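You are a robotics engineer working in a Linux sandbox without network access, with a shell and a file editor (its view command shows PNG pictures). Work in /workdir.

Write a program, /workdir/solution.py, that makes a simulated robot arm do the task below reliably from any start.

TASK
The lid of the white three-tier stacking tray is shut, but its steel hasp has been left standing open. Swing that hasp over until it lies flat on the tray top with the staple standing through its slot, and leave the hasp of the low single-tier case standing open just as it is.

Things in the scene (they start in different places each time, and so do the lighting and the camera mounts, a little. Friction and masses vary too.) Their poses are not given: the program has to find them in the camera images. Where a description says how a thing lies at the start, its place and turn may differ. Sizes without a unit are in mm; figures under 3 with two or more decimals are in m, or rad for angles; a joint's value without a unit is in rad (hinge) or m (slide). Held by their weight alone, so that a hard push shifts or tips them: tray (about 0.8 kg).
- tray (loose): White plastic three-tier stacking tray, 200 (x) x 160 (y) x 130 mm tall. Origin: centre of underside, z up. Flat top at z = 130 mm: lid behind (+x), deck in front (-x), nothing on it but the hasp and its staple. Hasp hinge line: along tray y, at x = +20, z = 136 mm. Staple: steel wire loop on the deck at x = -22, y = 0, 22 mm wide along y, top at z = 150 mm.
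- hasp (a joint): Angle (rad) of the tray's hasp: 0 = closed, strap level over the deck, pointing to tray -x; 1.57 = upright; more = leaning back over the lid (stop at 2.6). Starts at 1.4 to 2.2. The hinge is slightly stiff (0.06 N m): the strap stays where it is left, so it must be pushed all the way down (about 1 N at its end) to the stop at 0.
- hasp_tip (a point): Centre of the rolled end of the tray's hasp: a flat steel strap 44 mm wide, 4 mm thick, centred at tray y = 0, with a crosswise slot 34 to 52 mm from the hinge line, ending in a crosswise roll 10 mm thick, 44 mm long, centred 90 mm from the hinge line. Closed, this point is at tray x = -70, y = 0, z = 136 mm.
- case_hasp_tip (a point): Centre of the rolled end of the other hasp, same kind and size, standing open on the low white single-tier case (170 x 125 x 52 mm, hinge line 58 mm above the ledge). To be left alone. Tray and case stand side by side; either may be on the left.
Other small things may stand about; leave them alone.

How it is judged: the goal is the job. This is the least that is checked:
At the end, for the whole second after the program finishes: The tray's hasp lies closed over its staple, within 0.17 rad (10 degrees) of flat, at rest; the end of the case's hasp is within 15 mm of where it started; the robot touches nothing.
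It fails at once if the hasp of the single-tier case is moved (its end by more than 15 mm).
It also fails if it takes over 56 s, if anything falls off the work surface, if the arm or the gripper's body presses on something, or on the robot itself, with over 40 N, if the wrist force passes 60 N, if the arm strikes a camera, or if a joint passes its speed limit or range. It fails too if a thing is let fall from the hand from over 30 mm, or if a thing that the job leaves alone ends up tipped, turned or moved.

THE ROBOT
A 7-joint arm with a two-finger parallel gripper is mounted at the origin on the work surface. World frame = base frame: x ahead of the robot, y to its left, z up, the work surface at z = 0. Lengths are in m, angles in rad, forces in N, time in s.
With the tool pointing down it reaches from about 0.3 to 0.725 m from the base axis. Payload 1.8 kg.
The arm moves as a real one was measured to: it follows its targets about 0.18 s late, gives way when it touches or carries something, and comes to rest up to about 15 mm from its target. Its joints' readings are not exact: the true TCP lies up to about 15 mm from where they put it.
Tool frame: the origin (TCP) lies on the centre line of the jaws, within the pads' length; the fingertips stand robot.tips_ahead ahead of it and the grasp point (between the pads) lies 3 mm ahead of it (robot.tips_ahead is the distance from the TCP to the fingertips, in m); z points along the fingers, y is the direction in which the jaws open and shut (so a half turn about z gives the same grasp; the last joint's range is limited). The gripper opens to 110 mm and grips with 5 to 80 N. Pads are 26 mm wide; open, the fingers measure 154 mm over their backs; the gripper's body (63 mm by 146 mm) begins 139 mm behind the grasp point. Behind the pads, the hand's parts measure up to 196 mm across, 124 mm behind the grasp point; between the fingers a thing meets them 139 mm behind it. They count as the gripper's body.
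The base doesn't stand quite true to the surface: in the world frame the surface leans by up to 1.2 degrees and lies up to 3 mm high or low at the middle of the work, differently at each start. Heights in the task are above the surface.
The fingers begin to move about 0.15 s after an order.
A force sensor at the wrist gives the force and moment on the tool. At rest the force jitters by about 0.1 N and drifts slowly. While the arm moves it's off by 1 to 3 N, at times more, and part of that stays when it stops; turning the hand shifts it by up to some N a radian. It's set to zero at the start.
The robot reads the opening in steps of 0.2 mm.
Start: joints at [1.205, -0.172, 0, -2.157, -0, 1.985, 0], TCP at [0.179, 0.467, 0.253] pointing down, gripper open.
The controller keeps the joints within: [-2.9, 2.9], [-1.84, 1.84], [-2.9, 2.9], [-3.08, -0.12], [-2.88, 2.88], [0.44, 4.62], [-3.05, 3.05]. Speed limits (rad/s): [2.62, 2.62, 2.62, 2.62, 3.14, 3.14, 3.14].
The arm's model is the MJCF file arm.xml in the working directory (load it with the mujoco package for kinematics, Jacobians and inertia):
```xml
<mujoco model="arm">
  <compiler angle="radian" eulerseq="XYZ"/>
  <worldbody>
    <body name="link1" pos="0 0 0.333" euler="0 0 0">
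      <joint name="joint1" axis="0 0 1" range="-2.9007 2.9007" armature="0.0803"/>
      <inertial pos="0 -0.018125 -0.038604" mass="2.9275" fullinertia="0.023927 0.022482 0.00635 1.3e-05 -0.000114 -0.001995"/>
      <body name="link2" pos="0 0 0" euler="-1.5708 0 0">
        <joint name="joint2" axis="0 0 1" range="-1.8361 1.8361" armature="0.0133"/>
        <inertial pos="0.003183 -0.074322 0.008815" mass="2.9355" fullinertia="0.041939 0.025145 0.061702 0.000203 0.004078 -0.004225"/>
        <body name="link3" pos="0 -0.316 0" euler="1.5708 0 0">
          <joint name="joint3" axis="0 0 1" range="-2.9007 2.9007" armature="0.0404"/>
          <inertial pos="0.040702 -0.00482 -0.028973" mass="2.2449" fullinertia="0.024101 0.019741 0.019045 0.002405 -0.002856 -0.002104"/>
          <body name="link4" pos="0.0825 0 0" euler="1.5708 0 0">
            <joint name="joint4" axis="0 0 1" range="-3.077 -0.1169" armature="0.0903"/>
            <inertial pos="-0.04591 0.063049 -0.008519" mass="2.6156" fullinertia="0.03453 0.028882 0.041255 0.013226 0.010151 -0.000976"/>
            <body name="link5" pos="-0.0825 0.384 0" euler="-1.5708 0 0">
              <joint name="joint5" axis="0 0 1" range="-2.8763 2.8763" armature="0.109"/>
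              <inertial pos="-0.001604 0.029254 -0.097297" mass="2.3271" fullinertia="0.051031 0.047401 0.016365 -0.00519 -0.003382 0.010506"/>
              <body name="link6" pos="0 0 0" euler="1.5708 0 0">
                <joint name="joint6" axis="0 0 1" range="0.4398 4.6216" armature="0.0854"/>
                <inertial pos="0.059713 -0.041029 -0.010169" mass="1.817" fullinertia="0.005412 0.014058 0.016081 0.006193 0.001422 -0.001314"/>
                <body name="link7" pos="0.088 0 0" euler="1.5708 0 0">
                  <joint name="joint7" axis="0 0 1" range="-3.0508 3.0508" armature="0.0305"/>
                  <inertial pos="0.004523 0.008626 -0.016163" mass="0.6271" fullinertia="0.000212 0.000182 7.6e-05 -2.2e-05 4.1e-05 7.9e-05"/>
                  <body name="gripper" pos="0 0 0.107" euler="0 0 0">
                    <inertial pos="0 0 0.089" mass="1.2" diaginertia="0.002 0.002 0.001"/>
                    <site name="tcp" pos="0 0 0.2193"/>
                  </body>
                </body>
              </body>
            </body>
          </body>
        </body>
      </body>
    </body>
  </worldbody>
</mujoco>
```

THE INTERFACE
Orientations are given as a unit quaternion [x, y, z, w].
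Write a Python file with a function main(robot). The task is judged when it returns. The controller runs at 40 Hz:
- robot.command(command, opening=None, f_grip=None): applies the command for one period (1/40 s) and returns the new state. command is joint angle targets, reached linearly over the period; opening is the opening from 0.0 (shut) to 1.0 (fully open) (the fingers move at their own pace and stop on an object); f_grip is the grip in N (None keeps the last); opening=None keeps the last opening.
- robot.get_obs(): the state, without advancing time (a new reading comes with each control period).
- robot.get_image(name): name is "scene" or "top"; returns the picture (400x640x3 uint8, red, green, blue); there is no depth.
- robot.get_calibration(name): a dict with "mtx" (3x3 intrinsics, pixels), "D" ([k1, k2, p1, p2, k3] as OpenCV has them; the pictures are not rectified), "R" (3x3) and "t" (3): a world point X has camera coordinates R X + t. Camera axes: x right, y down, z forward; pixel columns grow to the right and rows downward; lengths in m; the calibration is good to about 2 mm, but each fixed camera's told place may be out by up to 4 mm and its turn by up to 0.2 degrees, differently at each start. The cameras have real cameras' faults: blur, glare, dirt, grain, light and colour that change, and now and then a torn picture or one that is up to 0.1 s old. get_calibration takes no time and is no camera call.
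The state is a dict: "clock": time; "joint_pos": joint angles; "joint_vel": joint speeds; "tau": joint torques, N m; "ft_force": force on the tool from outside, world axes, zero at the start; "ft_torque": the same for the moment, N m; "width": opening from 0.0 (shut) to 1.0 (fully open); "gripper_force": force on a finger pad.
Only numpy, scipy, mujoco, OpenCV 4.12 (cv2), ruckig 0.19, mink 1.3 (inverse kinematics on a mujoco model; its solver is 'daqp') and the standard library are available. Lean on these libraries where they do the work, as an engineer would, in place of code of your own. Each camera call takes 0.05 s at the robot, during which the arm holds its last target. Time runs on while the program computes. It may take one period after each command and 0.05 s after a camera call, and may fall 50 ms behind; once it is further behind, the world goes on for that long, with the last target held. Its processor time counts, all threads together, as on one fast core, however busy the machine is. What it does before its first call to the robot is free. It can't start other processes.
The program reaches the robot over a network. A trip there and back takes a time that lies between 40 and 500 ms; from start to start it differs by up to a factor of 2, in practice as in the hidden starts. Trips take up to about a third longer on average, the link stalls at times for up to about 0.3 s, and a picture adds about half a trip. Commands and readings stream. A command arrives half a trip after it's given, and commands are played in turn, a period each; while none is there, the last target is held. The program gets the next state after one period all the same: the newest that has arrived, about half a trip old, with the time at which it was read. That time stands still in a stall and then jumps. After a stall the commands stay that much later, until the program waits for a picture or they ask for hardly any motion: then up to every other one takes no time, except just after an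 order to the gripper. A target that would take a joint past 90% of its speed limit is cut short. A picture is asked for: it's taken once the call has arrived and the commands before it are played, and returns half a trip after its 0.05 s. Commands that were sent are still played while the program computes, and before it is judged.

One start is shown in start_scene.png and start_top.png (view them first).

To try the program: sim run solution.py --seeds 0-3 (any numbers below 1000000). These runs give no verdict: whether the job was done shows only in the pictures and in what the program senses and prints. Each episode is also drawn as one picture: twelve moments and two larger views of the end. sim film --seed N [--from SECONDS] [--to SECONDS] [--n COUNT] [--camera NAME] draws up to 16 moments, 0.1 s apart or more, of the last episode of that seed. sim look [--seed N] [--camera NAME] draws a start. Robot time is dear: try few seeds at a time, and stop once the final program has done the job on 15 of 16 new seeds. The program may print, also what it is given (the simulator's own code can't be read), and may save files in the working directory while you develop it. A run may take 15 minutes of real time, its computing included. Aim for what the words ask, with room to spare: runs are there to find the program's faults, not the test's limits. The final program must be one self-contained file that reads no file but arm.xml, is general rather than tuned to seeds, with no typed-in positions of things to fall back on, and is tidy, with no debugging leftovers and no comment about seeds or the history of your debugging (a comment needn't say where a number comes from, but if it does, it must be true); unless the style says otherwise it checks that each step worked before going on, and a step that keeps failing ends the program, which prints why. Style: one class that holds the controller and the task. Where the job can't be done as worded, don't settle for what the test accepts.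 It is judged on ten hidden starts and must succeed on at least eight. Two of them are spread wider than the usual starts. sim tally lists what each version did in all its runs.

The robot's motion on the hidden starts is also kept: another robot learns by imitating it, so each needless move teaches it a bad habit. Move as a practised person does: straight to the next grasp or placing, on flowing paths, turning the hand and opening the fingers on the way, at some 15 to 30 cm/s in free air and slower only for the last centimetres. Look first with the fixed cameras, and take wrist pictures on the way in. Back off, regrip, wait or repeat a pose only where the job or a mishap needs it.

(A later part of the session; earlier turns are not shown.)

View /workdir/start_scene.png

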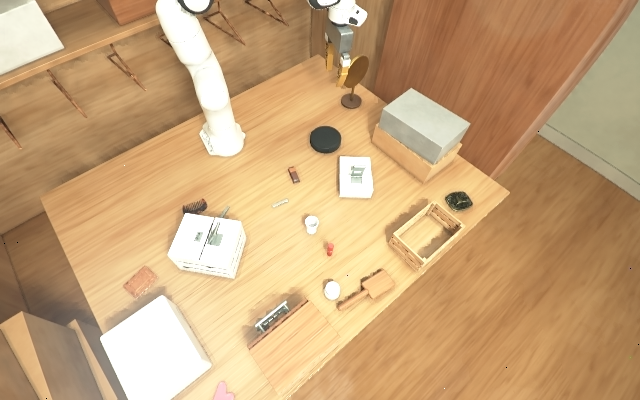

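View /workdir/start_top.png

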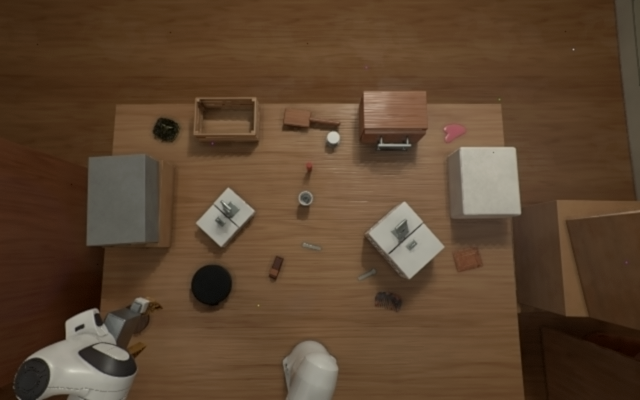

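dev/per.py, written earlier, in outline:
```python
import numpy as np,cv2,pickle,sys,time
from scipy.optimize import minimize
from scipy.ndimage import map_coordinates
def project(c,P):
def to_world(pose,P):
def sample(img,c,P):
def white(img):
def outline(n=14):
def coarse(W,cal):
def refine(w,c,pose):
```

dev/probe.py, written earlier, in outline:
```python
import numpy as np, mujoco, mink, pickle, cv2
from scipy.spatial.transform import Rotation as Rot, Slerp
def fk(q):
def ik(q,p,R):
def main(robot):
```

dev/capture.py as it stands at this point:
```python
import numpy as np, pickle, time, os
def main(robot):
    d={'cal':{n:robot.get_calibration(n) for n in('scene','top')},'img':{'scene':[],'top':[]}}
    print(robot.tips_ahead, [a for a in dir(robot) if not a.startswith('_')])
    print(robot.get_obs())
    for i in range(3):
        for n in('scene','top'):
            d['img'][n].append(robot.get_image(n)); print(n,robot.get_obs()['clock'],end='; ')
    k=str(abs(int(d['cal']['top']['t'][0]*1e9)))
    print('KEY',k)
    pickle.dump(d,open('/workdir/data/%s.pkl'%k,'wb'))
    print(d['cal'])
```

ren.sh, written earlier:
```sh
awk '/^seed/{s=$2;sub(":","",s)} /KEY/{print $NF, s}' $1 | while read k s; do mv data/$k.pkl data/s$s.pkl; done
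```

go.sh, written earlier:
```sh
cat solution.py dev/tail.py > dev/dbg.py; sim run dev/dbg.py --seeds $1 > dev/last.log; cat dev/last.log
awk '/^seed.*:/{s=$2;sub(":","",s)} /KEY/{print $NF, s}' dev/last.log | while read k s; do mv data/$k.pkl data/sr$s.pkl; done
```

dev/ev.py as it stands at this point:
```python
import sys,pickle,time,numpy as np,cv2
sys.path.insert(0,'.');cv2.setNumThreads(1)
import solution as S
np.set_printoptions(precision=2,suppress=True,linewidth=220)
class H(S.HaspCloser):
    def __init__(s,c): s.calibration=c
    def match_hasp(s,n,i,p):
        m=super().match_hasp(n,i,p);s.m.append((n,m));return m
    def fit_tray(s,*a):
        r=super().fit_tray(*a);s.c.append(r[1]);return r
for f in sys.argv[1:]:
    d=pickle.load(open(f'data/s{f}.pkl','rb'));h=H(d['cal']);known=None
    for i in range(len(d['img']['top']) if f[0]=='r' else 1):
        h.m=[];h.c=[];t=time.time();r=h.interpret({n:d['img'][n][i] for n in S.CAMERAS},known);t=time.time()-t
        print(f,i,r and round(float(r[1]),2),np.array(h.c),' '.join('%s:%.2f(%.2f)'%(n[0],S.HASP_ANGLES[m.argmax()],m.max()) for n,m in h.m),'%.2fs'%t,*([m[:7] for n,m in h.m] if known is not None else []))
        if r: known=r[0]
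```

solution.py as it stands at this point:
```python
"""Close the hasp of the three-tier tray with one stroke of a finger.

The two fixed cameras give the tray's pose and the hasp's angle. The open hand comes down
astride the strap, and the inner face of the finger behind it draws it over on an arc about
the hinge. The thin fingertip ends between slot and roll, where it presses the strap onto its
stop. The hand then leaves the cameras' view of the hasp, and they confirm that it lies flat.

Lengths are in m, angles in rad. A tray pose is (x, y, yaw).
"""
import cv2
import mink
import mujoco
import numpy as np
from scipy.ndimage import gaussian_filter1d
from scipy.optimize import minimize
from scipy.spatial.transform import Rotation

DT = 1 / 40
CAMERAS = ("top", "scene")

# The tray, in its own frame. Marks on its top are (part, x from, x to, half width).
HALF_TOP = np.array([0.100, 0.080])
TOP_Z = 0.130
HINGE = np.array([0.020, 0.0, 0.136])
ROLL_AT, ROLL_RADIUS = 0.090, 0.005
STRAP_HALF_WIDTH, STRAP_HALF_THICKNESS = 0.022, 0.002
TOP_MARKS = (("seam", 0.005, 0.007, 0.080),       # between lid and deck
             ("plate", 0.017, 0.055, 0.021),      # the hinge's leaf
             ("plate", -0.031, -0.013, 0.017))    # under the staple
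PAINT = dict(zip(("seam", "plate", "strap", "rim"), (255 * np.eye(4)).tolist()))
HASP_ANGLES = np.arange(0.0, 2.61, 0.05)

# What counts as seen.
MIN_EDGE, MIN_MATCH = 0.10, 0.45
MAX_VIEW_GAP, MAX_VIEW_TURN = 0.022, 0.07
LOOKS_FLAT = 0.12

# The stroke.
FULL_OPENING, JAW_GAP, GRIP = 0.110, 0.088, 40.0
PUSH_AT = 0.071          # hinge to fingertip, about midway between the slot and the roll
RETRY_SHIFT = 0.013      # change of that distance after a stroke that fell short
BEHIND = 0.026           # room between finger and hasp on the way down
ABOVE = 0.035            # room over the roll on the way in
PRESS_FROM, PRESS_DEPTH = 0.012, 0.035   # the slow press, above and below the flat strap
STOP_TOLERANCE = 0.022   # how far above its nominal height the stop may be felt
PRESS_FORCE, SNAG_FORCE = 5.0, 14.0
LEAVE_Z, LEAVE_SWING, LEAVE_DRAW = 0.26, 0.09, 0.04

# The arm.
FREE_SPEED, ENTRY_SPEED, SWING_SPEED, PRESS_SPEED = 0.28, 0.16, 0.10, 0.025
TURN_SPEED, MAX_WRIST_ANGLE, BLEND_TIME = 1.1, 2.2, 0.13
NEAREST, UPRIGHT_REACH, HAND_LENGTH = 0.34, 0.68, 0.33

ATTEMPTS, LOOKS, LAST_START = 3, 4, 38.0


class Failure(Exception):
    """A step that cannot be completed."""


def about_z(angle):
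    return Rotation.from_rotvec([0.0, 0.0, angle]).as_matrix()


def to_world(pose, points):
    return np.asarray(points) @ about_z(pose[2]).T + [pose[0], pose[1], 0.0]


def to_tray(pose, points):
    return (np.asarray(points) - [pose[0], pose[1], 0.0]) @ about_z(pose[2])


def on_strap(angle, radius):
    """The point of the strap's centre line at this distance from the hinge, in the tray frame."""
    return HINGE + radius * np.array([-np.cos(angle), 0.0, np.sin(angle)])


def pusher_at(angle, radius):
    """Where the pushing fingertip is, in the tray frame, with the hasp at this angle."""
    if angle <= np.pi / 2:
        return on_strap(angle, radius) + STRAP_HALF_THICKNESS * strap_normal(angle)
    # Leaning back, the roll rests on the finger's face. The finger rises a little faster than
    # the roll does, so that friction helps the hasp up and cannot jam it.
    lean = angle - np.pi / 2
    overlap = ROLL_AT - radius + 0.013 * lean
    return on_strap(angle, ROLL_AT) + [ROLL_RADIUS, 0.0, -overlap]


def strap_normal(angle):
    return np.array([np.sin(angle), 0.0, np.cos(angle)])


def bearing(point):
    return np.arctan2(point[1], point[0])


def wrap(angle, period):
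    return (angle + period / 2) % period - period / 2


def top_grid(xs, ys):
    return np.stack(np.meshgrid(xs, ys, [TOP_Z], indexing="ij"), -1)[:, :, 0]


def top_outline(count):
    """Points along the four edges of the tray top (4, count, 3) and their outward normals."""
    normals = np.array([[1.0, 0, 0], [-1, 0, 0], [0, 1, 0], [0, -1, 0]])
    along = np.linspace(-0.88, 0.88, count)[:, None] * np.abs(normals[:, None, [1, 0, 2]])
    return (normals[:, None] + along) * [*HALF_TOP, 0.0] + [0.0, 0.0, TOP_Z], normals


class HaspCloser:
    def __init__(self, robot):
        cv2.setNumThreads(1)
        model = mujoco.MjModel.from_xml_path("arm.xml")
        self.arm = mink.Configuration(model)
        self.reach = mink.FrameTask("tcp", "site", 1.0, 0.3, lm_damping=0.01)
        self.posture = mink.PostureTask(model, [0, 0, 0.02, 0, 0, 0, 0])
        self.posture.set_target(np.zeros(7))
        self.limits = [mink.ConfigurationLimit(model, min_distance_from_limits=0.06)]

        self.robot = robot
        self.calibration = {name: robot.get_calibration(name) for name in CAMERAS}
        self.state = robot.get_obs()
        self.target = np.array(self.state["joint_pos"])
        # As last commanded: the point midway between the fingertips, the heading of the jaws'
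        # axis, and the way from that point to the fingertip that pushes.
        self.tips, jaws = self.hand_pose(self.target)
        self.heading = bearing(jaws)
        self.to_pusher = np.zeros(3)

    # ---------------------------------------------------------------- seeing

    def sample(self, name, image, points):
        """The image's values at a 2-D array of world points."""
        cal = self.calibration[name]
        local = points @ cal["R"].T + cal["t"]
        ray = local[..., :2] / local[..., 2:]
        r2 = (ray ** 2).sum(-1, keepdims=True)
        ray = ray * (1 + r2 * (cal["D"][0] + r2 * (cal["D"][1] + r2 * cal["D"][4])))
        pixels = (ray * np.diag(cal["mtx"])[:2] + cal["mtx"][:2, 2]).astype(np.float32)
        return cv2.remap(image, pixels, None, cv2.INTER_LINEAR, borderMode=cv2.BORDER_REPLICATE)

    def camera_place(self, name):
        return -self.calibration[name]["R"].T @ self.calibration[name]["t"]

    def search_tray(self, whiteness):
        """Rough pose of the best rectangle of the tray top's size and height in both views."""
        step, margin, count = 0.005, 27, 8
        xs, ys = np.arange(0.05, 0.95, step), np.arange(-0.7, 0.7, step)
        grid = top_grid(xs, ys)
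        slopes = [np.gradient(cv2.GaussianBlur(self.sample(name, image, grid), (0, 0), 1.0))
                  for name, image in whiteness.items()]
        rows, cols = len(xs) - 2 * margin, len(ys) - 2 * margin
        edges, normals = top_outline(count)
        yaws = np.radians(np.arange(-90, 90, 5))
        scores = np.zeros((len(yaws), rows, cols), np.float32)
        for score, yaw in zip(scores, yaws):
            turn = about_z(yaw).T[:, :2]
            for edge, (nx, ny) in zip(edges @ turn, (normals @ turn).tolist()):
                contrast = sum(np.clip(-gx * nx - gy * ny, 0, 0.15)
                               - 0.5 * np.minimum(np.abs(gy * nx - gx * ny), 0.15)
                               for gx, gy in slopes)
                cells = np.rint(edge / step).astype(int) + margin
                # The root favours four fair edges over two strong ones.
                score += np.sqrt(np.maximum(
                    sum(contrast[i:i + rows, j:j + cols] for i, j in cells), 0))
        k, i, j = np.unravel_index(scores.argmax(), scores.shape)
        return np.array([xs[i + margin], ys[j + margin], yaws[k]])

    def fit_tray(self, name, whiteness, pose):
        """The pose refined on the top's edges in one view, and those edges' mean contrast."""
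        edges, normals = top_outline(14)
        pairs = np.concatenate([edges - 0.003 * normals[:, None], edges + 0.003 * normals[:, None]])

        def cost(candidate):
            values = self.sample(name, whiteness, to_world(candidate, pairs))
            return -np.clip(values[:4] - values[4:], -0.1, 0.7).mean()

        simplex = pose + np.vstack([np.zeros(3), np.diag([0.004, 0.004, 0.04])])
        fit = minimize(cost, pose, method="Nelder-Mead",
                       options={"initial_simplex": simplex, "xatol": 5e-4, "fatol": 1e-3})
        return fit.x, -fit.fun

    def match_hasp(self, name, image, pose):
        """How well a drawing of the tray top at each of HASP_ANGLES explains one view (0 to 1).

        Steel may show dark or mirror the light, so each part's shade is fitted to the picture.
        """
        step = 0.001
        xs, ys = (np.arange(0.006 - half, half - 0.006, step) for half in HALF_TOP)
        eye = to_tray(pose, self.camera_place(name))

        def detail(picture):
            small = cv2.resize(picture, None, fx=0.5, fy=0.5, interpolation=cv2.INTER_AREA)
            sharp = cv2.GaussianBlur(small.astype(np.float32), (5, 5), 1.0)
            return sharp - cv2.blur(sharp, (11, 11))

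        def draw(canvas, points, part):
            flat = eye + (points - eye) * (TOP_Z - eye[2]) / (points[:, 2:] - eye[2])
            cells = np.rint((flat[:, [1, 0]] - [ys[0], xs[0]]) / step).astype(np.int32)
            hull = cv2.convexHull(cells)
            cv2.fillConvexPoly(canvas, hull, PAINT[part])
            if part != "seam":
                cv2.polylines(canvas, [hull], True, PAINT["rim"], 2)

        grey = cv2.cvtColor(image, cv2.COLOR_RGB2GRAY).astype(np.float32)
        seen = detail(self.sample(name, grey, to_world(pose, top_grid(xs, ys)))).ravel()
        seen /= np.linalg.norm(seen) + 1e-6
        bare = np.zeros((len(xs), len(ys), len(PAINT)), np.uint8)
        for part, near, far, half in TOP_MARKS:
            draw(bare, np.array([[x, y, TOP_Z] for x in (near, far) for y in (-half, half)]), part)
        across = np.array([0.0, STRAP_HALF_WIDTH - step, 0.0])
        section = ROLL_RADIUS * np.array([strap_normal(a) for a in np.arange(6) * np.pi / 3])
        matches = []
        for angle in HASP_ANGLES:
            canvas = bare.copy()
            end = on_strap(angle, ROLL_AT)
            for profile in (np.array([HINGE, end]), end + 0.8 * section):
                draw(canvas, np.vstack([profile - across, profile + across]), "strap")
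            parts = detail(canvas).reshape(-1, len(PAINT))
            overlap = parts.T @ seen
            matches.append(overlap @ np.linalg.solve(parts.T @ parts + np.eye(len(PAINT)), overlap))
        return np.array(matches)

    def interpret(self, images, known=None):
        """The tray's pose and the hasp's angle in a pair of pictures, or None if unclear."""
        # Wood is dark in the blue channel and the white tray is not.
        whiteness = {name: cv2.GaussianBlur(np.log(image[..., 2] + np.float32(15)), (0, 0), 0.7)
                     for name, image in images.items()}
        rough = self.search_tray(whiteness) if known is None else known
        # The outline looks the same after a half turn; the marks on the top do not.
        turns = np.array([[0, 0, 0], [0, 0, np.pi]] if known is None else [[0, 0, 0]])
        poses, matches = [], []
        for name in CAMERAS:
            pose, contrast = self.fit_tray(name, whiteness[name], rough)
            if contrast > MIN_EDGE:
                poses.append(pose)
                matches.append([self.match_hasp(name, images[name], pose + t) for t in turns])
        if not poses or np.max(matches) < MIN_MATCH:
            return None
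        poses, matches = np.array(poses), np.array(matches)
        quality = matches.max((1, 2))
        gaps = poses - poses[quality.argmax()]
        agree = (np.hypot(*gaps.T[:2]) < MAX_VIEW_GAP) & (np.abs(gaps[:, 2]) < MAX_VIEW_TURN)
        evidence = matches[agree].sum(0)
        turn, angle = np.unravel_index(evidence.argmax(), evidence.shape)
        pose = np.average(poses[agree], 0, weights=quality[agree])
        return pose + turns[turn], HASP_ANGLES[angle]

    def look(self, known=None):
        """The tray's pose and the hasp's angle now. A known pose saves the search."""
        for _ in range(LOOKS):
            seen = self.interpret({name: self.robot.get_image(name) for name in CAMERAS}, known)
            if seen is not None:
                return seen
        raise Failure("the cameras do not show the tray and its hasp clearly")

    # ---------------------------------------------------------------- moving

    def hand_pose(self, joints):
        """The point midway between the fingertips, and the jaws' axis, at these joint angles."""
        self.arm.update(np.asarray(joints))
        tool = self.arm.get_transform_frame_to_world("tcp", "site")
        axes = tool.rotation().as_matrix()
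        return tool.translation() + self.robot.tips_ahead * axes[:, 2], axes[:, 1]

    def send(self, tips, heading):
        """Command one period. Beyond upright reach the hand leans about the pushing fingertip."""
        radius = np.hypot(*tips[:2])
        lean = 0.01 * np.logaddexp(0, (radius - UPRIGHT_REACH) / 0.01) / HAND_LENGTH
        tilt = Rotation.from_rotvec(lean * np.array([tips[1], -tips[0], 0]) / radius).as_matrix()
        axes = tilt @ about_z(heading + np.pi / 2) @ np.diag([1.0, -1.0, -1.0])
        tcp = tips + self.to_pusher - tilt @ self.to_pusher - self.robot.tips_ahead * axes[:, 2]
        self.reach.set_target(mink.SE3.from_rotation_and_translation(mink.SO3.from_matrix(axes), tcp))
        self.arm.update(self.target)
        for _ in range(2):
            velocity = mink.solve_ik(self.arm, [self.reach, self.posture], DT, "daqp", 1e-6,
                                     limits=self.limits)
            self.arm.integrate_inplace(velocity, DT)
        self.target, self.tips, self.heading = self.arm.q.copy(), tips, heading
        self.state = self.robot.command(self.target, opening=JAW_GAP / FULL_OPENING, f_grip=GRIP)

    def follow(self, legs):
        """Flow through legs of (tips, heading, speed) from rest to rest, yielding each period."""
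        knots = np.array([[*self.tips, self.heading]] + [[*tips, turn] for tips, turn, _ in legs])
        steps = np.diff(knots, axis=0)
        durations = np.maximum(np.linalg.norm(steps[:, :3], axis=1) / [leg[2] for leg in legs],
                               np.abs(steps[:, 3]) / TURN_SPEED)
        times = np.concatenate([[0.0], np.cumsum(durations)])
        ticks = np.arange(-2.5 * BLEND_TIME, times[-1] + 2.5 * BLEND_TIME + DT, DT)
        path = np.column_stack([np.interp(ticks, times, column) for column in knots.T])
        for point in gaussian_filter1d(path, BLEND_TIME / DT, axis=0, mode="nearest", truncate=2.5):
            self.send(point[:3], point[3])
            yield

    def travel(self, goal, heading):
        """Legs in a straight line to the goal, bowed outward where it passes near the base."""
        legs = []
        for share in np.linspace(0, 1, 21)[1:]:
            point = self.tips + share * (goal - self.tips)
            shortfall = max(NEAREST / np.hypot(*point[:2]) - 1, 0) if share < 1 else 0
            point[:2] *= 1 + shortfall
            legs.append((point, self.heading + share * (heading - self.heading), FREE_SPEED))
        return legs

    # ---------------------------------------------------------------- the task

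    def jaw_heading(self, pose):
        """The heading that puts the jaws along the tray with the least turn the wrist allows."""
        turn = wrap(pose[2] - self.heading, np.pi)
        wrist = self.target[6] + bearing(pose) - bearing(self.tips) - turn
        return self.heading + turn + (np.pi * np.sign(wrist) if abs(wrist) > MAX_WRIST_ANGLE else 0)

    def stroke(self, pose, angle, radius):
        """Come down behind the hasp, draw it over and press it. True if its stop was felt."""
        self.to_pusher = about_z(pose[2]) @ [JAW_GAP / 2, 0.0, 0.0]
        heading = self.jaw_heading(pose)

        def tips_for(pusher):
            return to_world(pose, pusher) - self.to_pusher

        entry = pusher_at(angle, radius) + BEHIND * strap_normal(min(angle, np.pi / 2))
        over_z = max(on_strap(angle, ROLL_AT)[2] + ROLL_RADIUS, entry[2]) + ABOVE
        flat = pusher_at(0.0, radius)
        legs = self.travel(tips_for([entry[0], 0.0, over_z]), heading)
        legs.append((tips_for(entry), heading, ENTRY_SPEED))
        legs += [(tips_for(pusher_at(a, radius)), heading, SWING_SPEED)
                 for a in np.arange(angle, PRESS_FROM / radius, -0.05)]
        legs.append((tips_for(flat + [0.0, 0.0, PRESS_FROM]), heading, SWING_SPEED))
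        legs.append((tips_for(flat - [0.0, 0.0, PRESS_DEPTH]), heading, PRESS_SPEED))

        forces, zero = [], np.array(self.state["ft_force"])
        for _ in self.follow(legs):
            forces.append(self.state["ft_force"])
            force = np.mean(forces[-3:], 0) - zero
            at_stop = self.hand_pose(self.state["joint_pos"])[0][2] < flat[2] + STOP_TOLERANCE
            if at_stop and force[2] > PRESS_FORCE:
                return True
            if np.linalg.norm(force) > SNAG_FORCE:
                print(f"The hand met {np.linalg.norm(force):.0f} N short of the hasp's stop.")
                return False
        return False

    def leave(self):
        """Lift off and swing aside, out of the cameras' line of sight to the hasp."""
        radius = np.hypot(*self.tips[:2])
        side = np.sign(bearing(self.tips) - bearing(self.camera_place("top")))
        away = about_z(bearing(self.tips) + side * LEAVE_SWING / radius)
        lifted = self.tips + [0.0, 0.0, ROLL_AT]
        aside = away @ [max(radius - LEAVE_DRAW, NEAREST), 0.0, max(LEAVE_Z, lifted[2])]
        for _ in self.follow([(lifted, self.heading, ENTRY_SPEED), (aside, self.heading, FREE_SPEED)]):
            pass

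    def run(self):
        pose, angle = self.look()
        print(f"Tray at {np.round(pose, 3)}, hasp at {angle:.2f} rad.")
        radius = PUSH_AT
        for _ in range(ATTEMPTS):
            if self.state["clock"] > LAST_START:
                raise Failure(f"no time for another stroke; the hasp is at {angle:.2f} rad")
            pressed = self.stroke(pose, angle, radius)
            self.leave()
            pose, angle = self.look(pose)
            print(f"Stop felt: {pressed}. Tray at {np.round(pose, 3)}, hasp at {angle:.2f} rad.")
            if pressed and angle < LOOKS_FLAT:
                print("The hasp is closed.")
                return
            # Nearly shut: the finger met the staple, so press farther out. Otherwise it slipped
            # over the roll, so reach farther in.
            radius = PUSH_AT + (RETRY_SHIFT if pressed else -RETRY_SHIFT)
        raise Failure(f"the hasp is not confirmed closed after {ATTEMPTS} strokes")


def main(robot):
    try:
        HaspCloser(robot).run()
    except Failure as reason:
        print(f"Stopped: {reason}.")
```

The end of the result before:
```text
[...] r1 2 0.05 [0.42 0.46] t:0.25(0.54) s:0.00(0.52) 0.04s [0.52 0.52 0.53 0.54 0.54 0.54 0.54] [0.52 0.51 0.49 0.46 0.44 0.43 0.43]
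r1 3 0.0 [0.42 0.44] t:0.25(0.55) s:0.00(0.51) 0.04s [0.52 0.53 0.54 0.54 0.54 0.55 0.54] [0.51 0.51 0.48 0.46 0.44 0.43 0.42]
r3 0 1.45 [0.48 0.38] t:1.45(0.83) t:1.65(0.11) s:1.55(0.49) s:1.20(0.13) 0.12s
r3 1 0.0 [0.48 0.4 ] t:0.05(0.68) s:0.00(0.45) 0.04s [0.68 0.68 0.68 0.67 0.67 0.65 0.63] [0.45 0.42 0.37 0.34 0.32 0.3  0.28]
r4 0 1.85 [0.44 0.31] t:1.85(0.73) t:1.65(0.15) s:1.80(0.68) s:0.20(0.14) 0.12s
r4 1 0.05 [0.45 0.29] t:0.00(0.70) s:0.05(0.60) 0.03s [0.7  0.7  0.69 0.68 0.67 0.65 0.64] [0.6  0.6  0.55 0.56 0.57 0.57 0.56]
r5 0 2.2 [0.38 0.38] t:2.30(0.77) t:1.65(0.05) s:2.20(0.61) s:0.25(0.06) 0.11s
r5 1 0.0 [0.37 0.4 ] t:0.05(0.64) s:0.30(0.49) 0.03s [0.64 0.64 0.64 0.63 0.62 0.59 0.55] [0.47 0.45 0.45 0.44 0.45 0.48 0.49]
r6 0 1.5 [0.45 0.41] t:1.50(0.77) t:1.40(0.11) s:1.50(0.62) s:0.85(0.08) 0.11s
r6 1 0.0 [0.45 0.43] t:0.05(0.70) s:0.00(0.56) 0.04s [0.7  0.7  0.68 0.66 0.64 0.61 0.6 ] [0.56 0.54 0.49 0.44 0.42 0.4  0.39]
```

```bash
cd /workdir; cat > dev/tip.py <<'E'
import numpy as np,pickle,cv2,sys
sys.path.insert(0,'dev')
from per import project
from probe import fk
cols=[]
for f in sys.argv[1:]:
    d=pickle.load(open(f'data/sr{f}.pkl','rb'));im,r,k=d['looks'][1];q=d['log'][k-1,14:21];p,R=fk(q);col=[]
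    for n in('top','scene'):
        uv=project(d['cal'][n],p);k=6
        M=np.array([[k,0,160-k*uv[0]],[0,k,200-k*uv[1]]])
        a=cv2.warpAffine(im[n],M,(320,400),flags=cv2.INTER_CUBIC)
        for y in(-.044,.044):
          for x in(-.013,.013):
            u=project(d['cal'][n],p+R@[x,y,.022]);cv2.circle(a,tuple((M@np.r_[u,1]).astype(int).tolist()),2,(0,0,255),-1)
        col.append(a)
    cols.append(np.vstack(col))
cv2.imwrite('dev/o.png',np.hstack(cols)[...,::-1])
E
python dev/tip.py 0 1 3 4 5 6
```

View /workdir/dev/o.png

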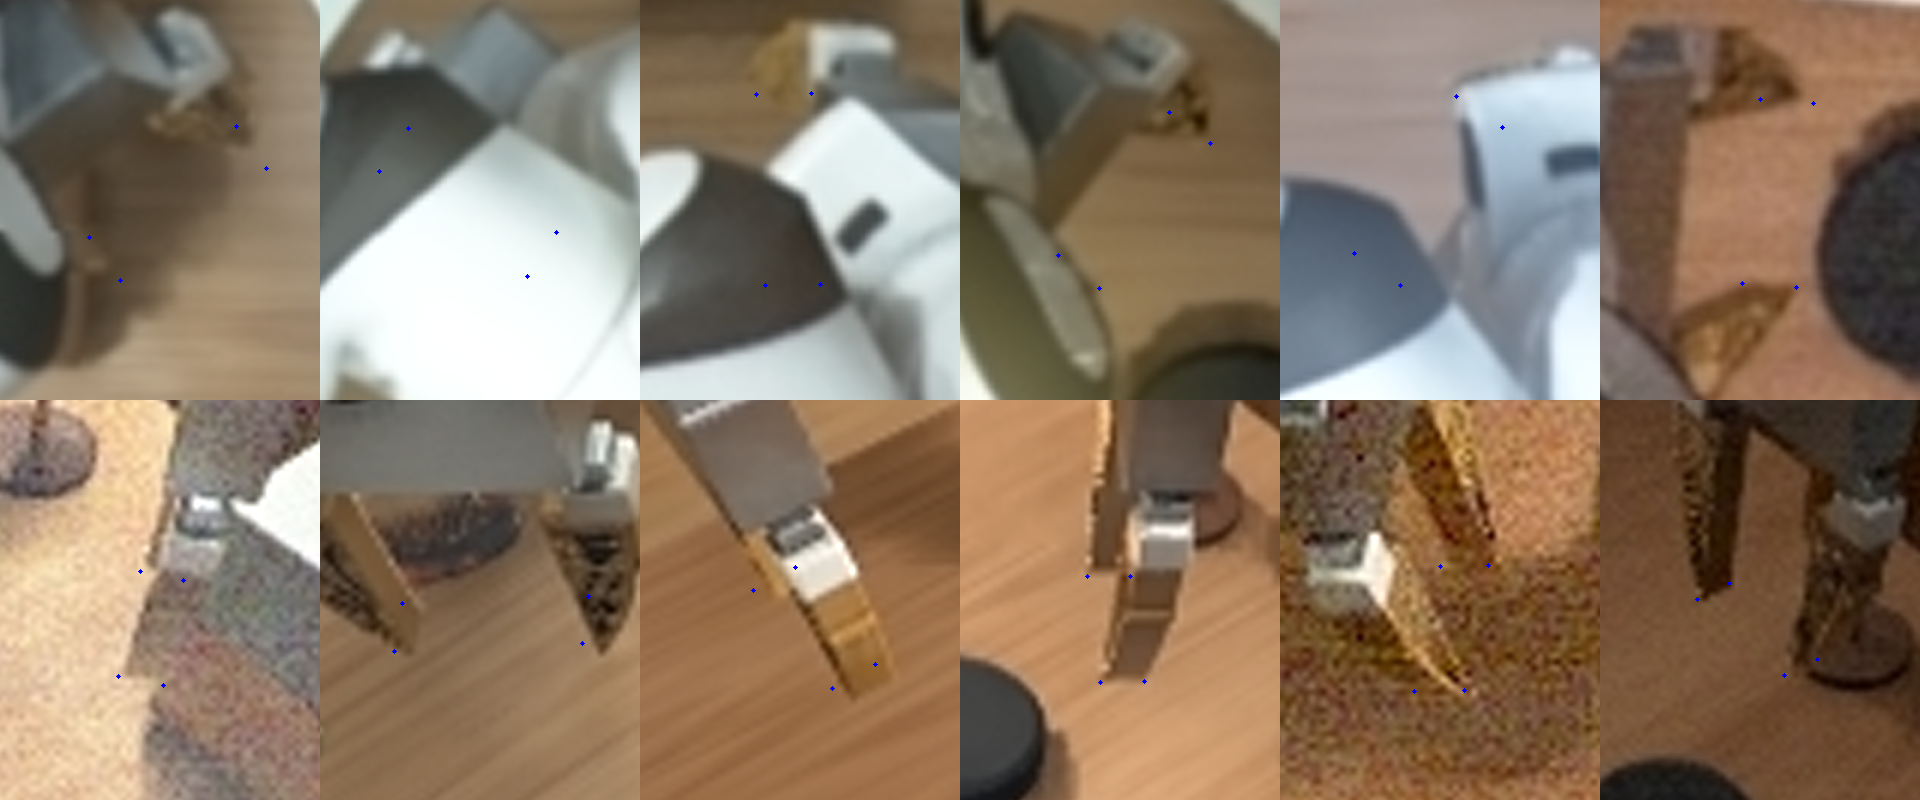

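```bash
cd /workdir; python - <<'E'
s=open('solution.py').read()
def r(a,b):
    global s
    assert s.count(a)==1,a
    s=s.replace(a,b)
r("PUSH_AT = 0.071          # hinge to fingertip, about midway between the slot and the roll","PUSH_AT = 0.075          # hinge to fingertip: midway from slot to roll, plus what the arm trails")
r("MIN_EDGE, MIN_MATCH = 0.10, 0.45","MIN_EDGE, MIN_MATCH = 0.10, 0.33")
r("LOOKS_FLAT = 0.12\n","LOOKS_FLAT, NEARLY_SHUT = 0.12, 0.6\nFLAT_FIT = 0.96          # small angles look alike: flat counts if it fits this share of the best\n")
r("PRESS_DEPTH = 0.012,","PRESS_DEPTH = 0.015,")
r("STOP_TOLERANCE = 0.022","STOP_TOLERANCE = 0.028")
r("""        pose = np.average(poses[agree]""","""        if evidence[turn, 0] > FLAT_FIT * evidence[turn, angle]:
            angle = 0
        pose = np.average(poses[agree]""")
r("""            # Nearly shut: the finger met the staple, so press farther out. Otherwise it slipped
            # over the roll, so reach farther in.
            radius = PUSH_AT + (RETRY_SHIFT if pressed else -RETRY_SHIFT)""","""            # Stopped just short of flat, the finger met the staple: press farther out. Otherwise
            # it passed over the roll: reach farther in.
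            radius = PUSH_AT + (RETRY_SHIFT if pressed and angle < NEARLY_SHUT else -RETRY_SHIFT)""")
r('''"""Legs in a straight line to the goal, bowed outward where it passes near the base."""''','''"""Legs straight to the goal, gaining height early and bowed outward near the base."""''')
r("""            point = self.tips + share * (goal - self.tips)
""","""            climb = 1 - (1 - share) ** 3 if goal[2] > self.tips[2] else share
            point = self.tips + [share, share, climb] * (goal - self.tips)
""")
open('solution.py','w').write(s)
E
sh dev/go.sh 1,10,11,12; python dev/pl.py 1 10 11 12; python dev/ev.py r1 r10 r11 r12
```

View /workdir/dev/o.png

```text
seed 1: ran (9.86 s, 0.06 s of it while the program computed)
  peaks (forces smoothed over 0.04 s; joint_speed as a share of its limit): {'wrist_N': 8.11, 'joint_speed': 0.26}
  printed:
    Tray at [ 0.591 -0.184  0.927], hasp at 1.40 rad.
    Stop felt: True. Tray at [ 0.592 -0.185  0.925], hasp at 0.00 rad.
    The hasp is closed.
    KEY 23452045
seed 10: ran (10.49 s, 0.06 s of it while the program computed)
  peaks (forces smoothed over 0.04 s; joint_speed as a share of its limit): {'wrist_N': 10.68, 'joint_speed': 0.27}
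  printed:
    Tray at [ 0.629  0.095 -1.02 ], hasp at 2.20 rad.
    Stop felt: True. Tray at [ 0.629  0.095 -1.01 ], hasp at 0.10 rad.
    The hasp is closed.
    KEY 65249342
seed 11: ran (8.67 s, 0.07 s of it while the program computed)
  peaks (forces smoothed over 0.04 s; joint_speed as a share of its limit): {'wrist_N': 8.62, 'joint_speed': 0.22}
  printed:
    Tray at [ 0.34   0.336 -0.542], hasp at 1.90 rad.
    Stop felt: True. Tray at [ 0.34   0.336 -0.547], hasp at 0.00 rad.
    The hasp is closed.
    KEY 20125221
seed 12: ran (10.43 s, 0.05 s of it while the program computed)
  peaks (forces smoothed over 0.04 s; joint_speed as a share of its limit): {'wrist_N': 9.22, 'joint_speed': 0.31}
  printed:
    Tray at [ 0.42  -0.262 -0.524], hasp at 2.00 rad.
    Stop felt: True. Tray at [ 0.42  -0.261 -0.524], hasp at 0.00 rad.
    The hasp is closed.
    KEY 49402539
seed 1 drawn, picture: /workdir/pics/film_19_1.png
seed 10 drawn, picture: /workdir/pics/film_19_10.png
seed 11 drawn, picture: /workdir/pics/film_19_11.png
seed 12 drawn, picture: /workdir/pics/film_19_12.png
4 run
1 press at [-52.9  -2.3 143.9] cmd min z 127 F [-0.8  2.5  8. ] y err 7 shift [ 0.6 -0.4 -0.1] looks 2
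10 press at [-50.9   4.2 146.3] cmd min z 128 F [-1.1 -2.5 10.5] y err 10 shift [0.2 0.7 0.6] looks 2
11 press at [-50.7   1.9 135.5] cmd min z 119 F [-0.5 -2.6  8.6] y err 14 shift [-0.3 -0.  -0.3] looks 2
12 press at [-50.3   3.  144.1] cmd min z 132 F [-3.2  0.3  9.1] y err 3 shift [0.  0.3 0. ] looks 2
r1 0 1.4 [0.47 0.48] t:1.45(0.73) t:2.60(0.12) s:1.40(0.55) s:1.30(0.04) 0.13s
r1 1 0.0 [0.42 0.45] t:0.25(0.55) s:0.00(0.51) 0.03s [0.52 0.53 0.54 0.54 0.55 0.55 0.54] [0.51 0.51 0.48 0.46 0.44 0.43 0.42]
r10 0 2.2 [0.47 0.36] t:2.20(0.82) t:1.60(0.07) s:2.15(0.57) s:0.65(0.06) 0.12s
r10 1 0.1 [0.41 0.25] t:0.05(0.73) s:0.10(0.46) 0.04s [0.72 0.73 0.72 0.72 0.7  0.69 0.67] [0.4  0.43 0.46 0.43 0.4  0.38 0.38]
r11 0 1.9 [0.15 0.36] t:1.85(0.64) t:2.60(0.15) s:1.90(0.44) s:0.95(0.13) 0.12s
r11 1 0.0 [0.12 0.38] t:0.40(0.61) s:0.00(0.45) 0.03s [0.59 0.59 0.59 0.59 0.59 0.6  0.6 ] [0.45 0.43 0.4  0.38 0.38 0.36 0.35]
r12 0 2.0 [0.44 0.28] t:2.00(0.68) t:1.50(0.08) s:2.05(0.52) s:0.70(0.12) 0.12s
r12 1 0.0 [0.44 0.28] t:0.10(0.56) s:0.00(0.37) 0.03s [0.55 0.55 0.56 0.56 0.55 0.54 0.53] [0.37 0.35 0.33 0.3  0.29 0.27 0.27]
```

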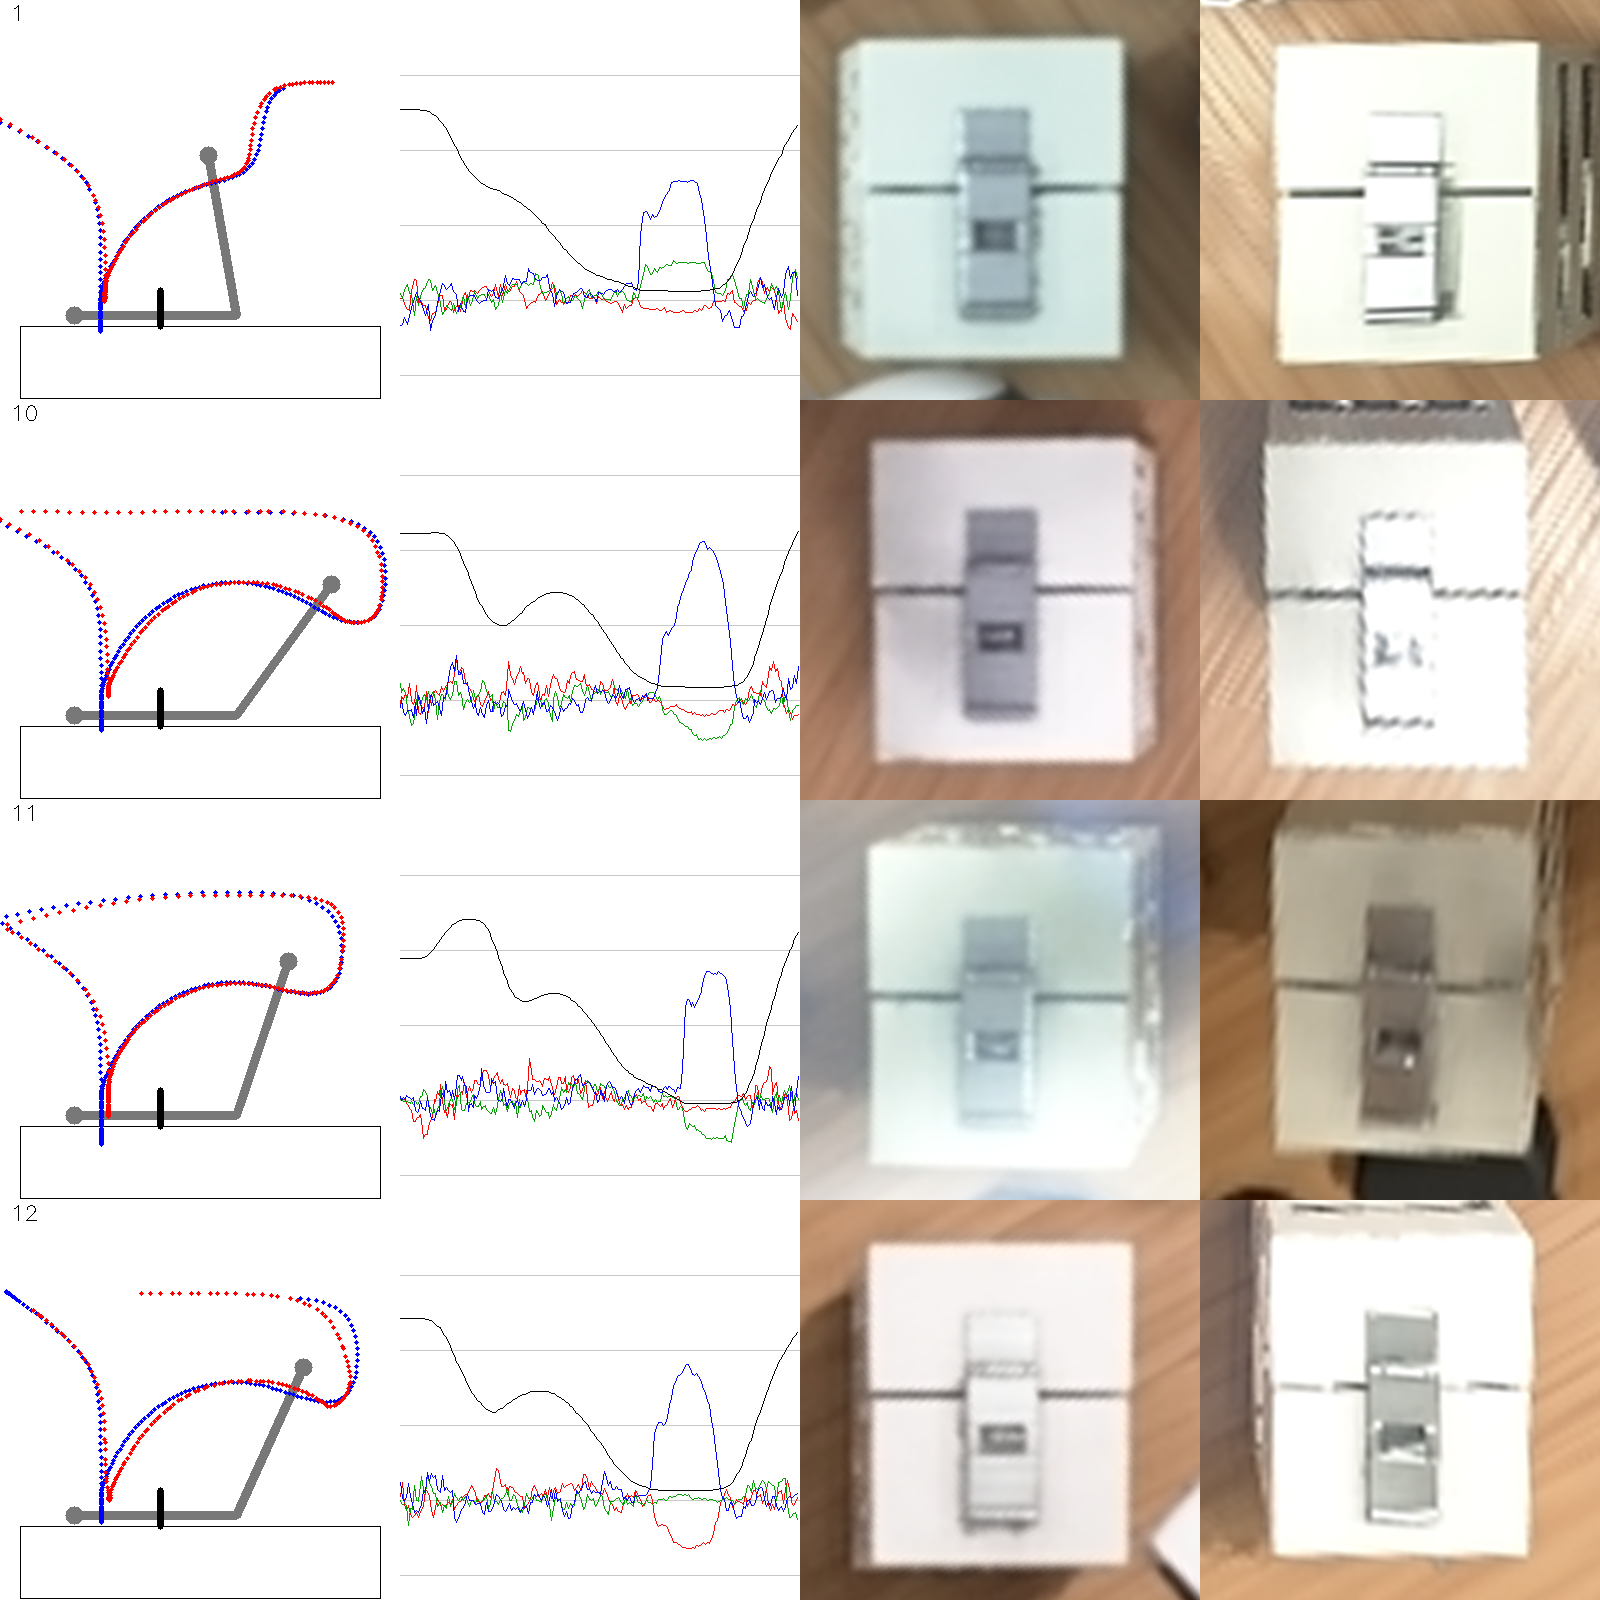

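```bash
cd /workdir; sed -i 's/^BEHIND = 0.026/BEHIND = 0.032/; s/^ABOVE = 0.035/ABOVE = 0.038/' solution.py
sed -i 's/range(3)/range(1)/; /print(robot/d; /print(d\[/d' dev/capture.py; sim run dev/capture.py --seeds 20-39 > dev/cap1.log; sh dev/ren.sh dev/cap1.log
cat > dev/mg.py <<'E'
import sys,pickle,glob,numpy as np,cv2
sys.path.insert(0,'.');sys.path.insert(0,'dev')
import solution as S, per
np.set_printoptions(precision=2,suppress=True,linewidth=220)
tiles=[]
for f in sys.argv[1:]:
    d=pickle.load(open(f'data/s{f}.pkl','rb'));h=S.HaspCloser.__new__(S.HaspCloser);h.calibration=d['cal']
    im={n:d['img'][n][0] for n in S.CAMERAS};W={n:per.white(im[n]) for n in im}
    r=h.interpret(im);out=f'{f} {r and r[0]} {r and r[1]:.2f}'
    for sc,p in per.coarse(W,d['cal'])[:2]:
        fit=[h.fit_tray(n,W[n],p) for n in im]
        out+=f" | {sc:.2f} c{np.array([x[1] for x in fit])} m{np.array([max(h.match_hasp(n,im[n],x[0]+[0,0,t]).max() for t in(0,np.pi)) for n,x in zip(im,fit)])} g{np.hypot(*(fit[0][0]-fit[1][0])[:2])*1000:.0f}"
    print(out)
    a=np.arange(.125,-.125,-.00125);G=S.top_grid(a,a);col=[]
    for n in im:
        t=h.sample(n,im[n],S.to_world(r[0],G));eye=S.to_tray(r[0],h.camera_place(n));p=S.on_strap(r[1],.09);p=eye+(p-eye)*(.13-eye[2])/(p[2]-eye[2])
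        cv2.circle(t,(int(100-p[1]/.00125),int(100-p[0]/.00125)),2,(255,0,0),-1);col.append(t)
    tiles.append(np.hstack(col))
cv2.imwrite('dev/o.png',np.vstack([np.hstack(tiles[i:i+4]) for i in range(0,len(tiles),4)])[...,::-1])
E
python dev/mg.py r1 r10 r11 r12 $(seq 20 39)
```

View /workdir/dev/o.png

```text
r1 [ 0.59 -0.18  0.93] 1.40 | 1.98 c[0.47 0.48] m[0.73 0.55] g8 | 1.24 c[0.19 0.14] m[0.14 0.04] g9
r10 [ 0.63  0.09 -1.02] 2.20 | 2.01 c[0.47 0.36] m[0.82 0.57] g4 | 1.22 c[0.2 0.2] m[0.07 0.08] g15
r11 [ 0.34  0.34 -0.54] 1.90 | 1.69 c[0.15 0.36] m[0.64 0.44] g8 | 1.00 c[0.07 0.15] m[0.11 0.02] g14
r12 [ 0.42 -0.26 -0.52] 2.00 | 2.02 c[0.44 0.28] m[0.68 0.52] g5 | 1.18 c[0.2  0.15] m[0.31 0.26] g6
20 [ 0.39 -0.3  -0.18] 1.80 | 2.09 c[0.35 0.51] m[0.61 0.56] g1 | 1.40 c[0.33 0.31] m[0.07 0.02] g21
21 [ 0.63  0.23 -0.95] 2.00 | 2.10 c[0.47 0.37] m[0.65 0.7 ] g5 | 1.18 c[0.2  0.16] m[0.34 0.17] g5
22 [ 0.5  -0.12  0.65] 1.85 | 2.01 c[0.52 0.37] m[0.53 0.75] g3 | 1.59 c[0.35 0.3 ] m[0.06 0.05] g6
23 [ 0.55  0.35 -0.48] 1.75 | 2.00 c[0.52 0.44] m[0.66 0.6 ] g3 | 1.26 c[0.1  0.31] m[0.07 0.08] g10
24 [ 0.35 -0.29 -0.43] 2.05 | 2.00 c[0.51 0.4 ] m[0.74 0.58] g11 | 1.13 c[0.25 0.17] m[0.11 0.04] g20
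25 [ 0.67  0.03 -0.72] 1.55 | 1.99 c[0.48 0.49] m[0.6 0.5] g8 | 1.17 c[0.1  0.24] m[0.08 0.26] g4
26 [0.37 0.24 0.55] 1.55 | 2.05 c[0.42 0.36] m[0.78 0.77] g6 | 1.18 c[0.16 0.22] m[0.27 0.07] g35
27 [ 0.46 -0.13 -0.32] 2.05 | 1.95 c[0.55 0.35] m[0.7 0.4] g4 | 1.22 c[0.18 0.16] m[0.28 0.11] g3
28 [ 0.56  0.24 -1.11] 2.15 | 1.97 c[0.39 0.45] m[0.38 0.59] g3 | 1.23 c[0.26 0.15] m[0.12 0.05] g18
29 [ 0.49  0.36 -0.38] 1.60 | 1.93 c[0.58 0.37] m[0.56 0.33] g15 | 1.12 c[0.23 0.15] m[0.3  0.06] g12
30 [ 0.51  0.2  -0.12] 1.85 | 1.95 c[0.51 0.42] m[0.73 0.71] g8 | 1.16 c[0.25 0.16] m[0.04 0.03] g23
31 [ 0.45 -0.33  0.01] 1.60 | 1.96 c[0.45 0.25] m[0.7  0.57] g7 | 1.13 c[0.32 0.11] m[0.08 0.07] g19
32 [ 0.62 -0.2  -0.48] 1.80 | 2.04 c[0.41 0.46] m[0.73 0.67] g6 | 1.34 c[0.17 0.18] m[0.15 0.05] g5
33 [ 0.59 -0.23 -0.2 ] 1.90 | 2.10 c[0.47 0.44] m[0.79 0.67] g2 | 1.29 c[0.26 0.14] m[0.08 0.05] g4
34 [0.54 0.29 0.06] 2.15 | 1.89 c[0.5  0.41] m[0.77 0.74] g3 | 1.28 c[0.27 0.17] m[0.11 0.07] g11
35 [ 0.45 -0.34  0.35] 2.15 | 1.75 c[0.44 0.17] m[0.8  0.61] g7 | 1.26 c[0.21 0.19] m[0.07 0.04] g7
36 [ 0.51  0.15 -0.55] 1.65 | 1.98 c[0.49 0.36] m[0.73 0.4 ] g5 | 1.18 c[0.24 0.22] m[0.05 0.08] g25
37 [ 0.33 -0.3   0.05] 1.50 | 1.98 c[0.36 0.56] m[0.63 0.86] g8 | 1.14 c[0.14 0.23] m[0.24 0.23] g8
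38 [0.55 0.18 0.17] 1.80 | 1.89 c[0.48 0.24] m[0.67 0.67] g9 | 1.19 c[0.26 0.02] m[0.07 0.05] g13
39 [ 0.42 -0.13 -0.52] 2.00 | 1.94 c[0.42 0.5 ] m[0.65 0.57] g8 | 1.15 c[0.2  0.22] m[0.43 0.24] g6
```

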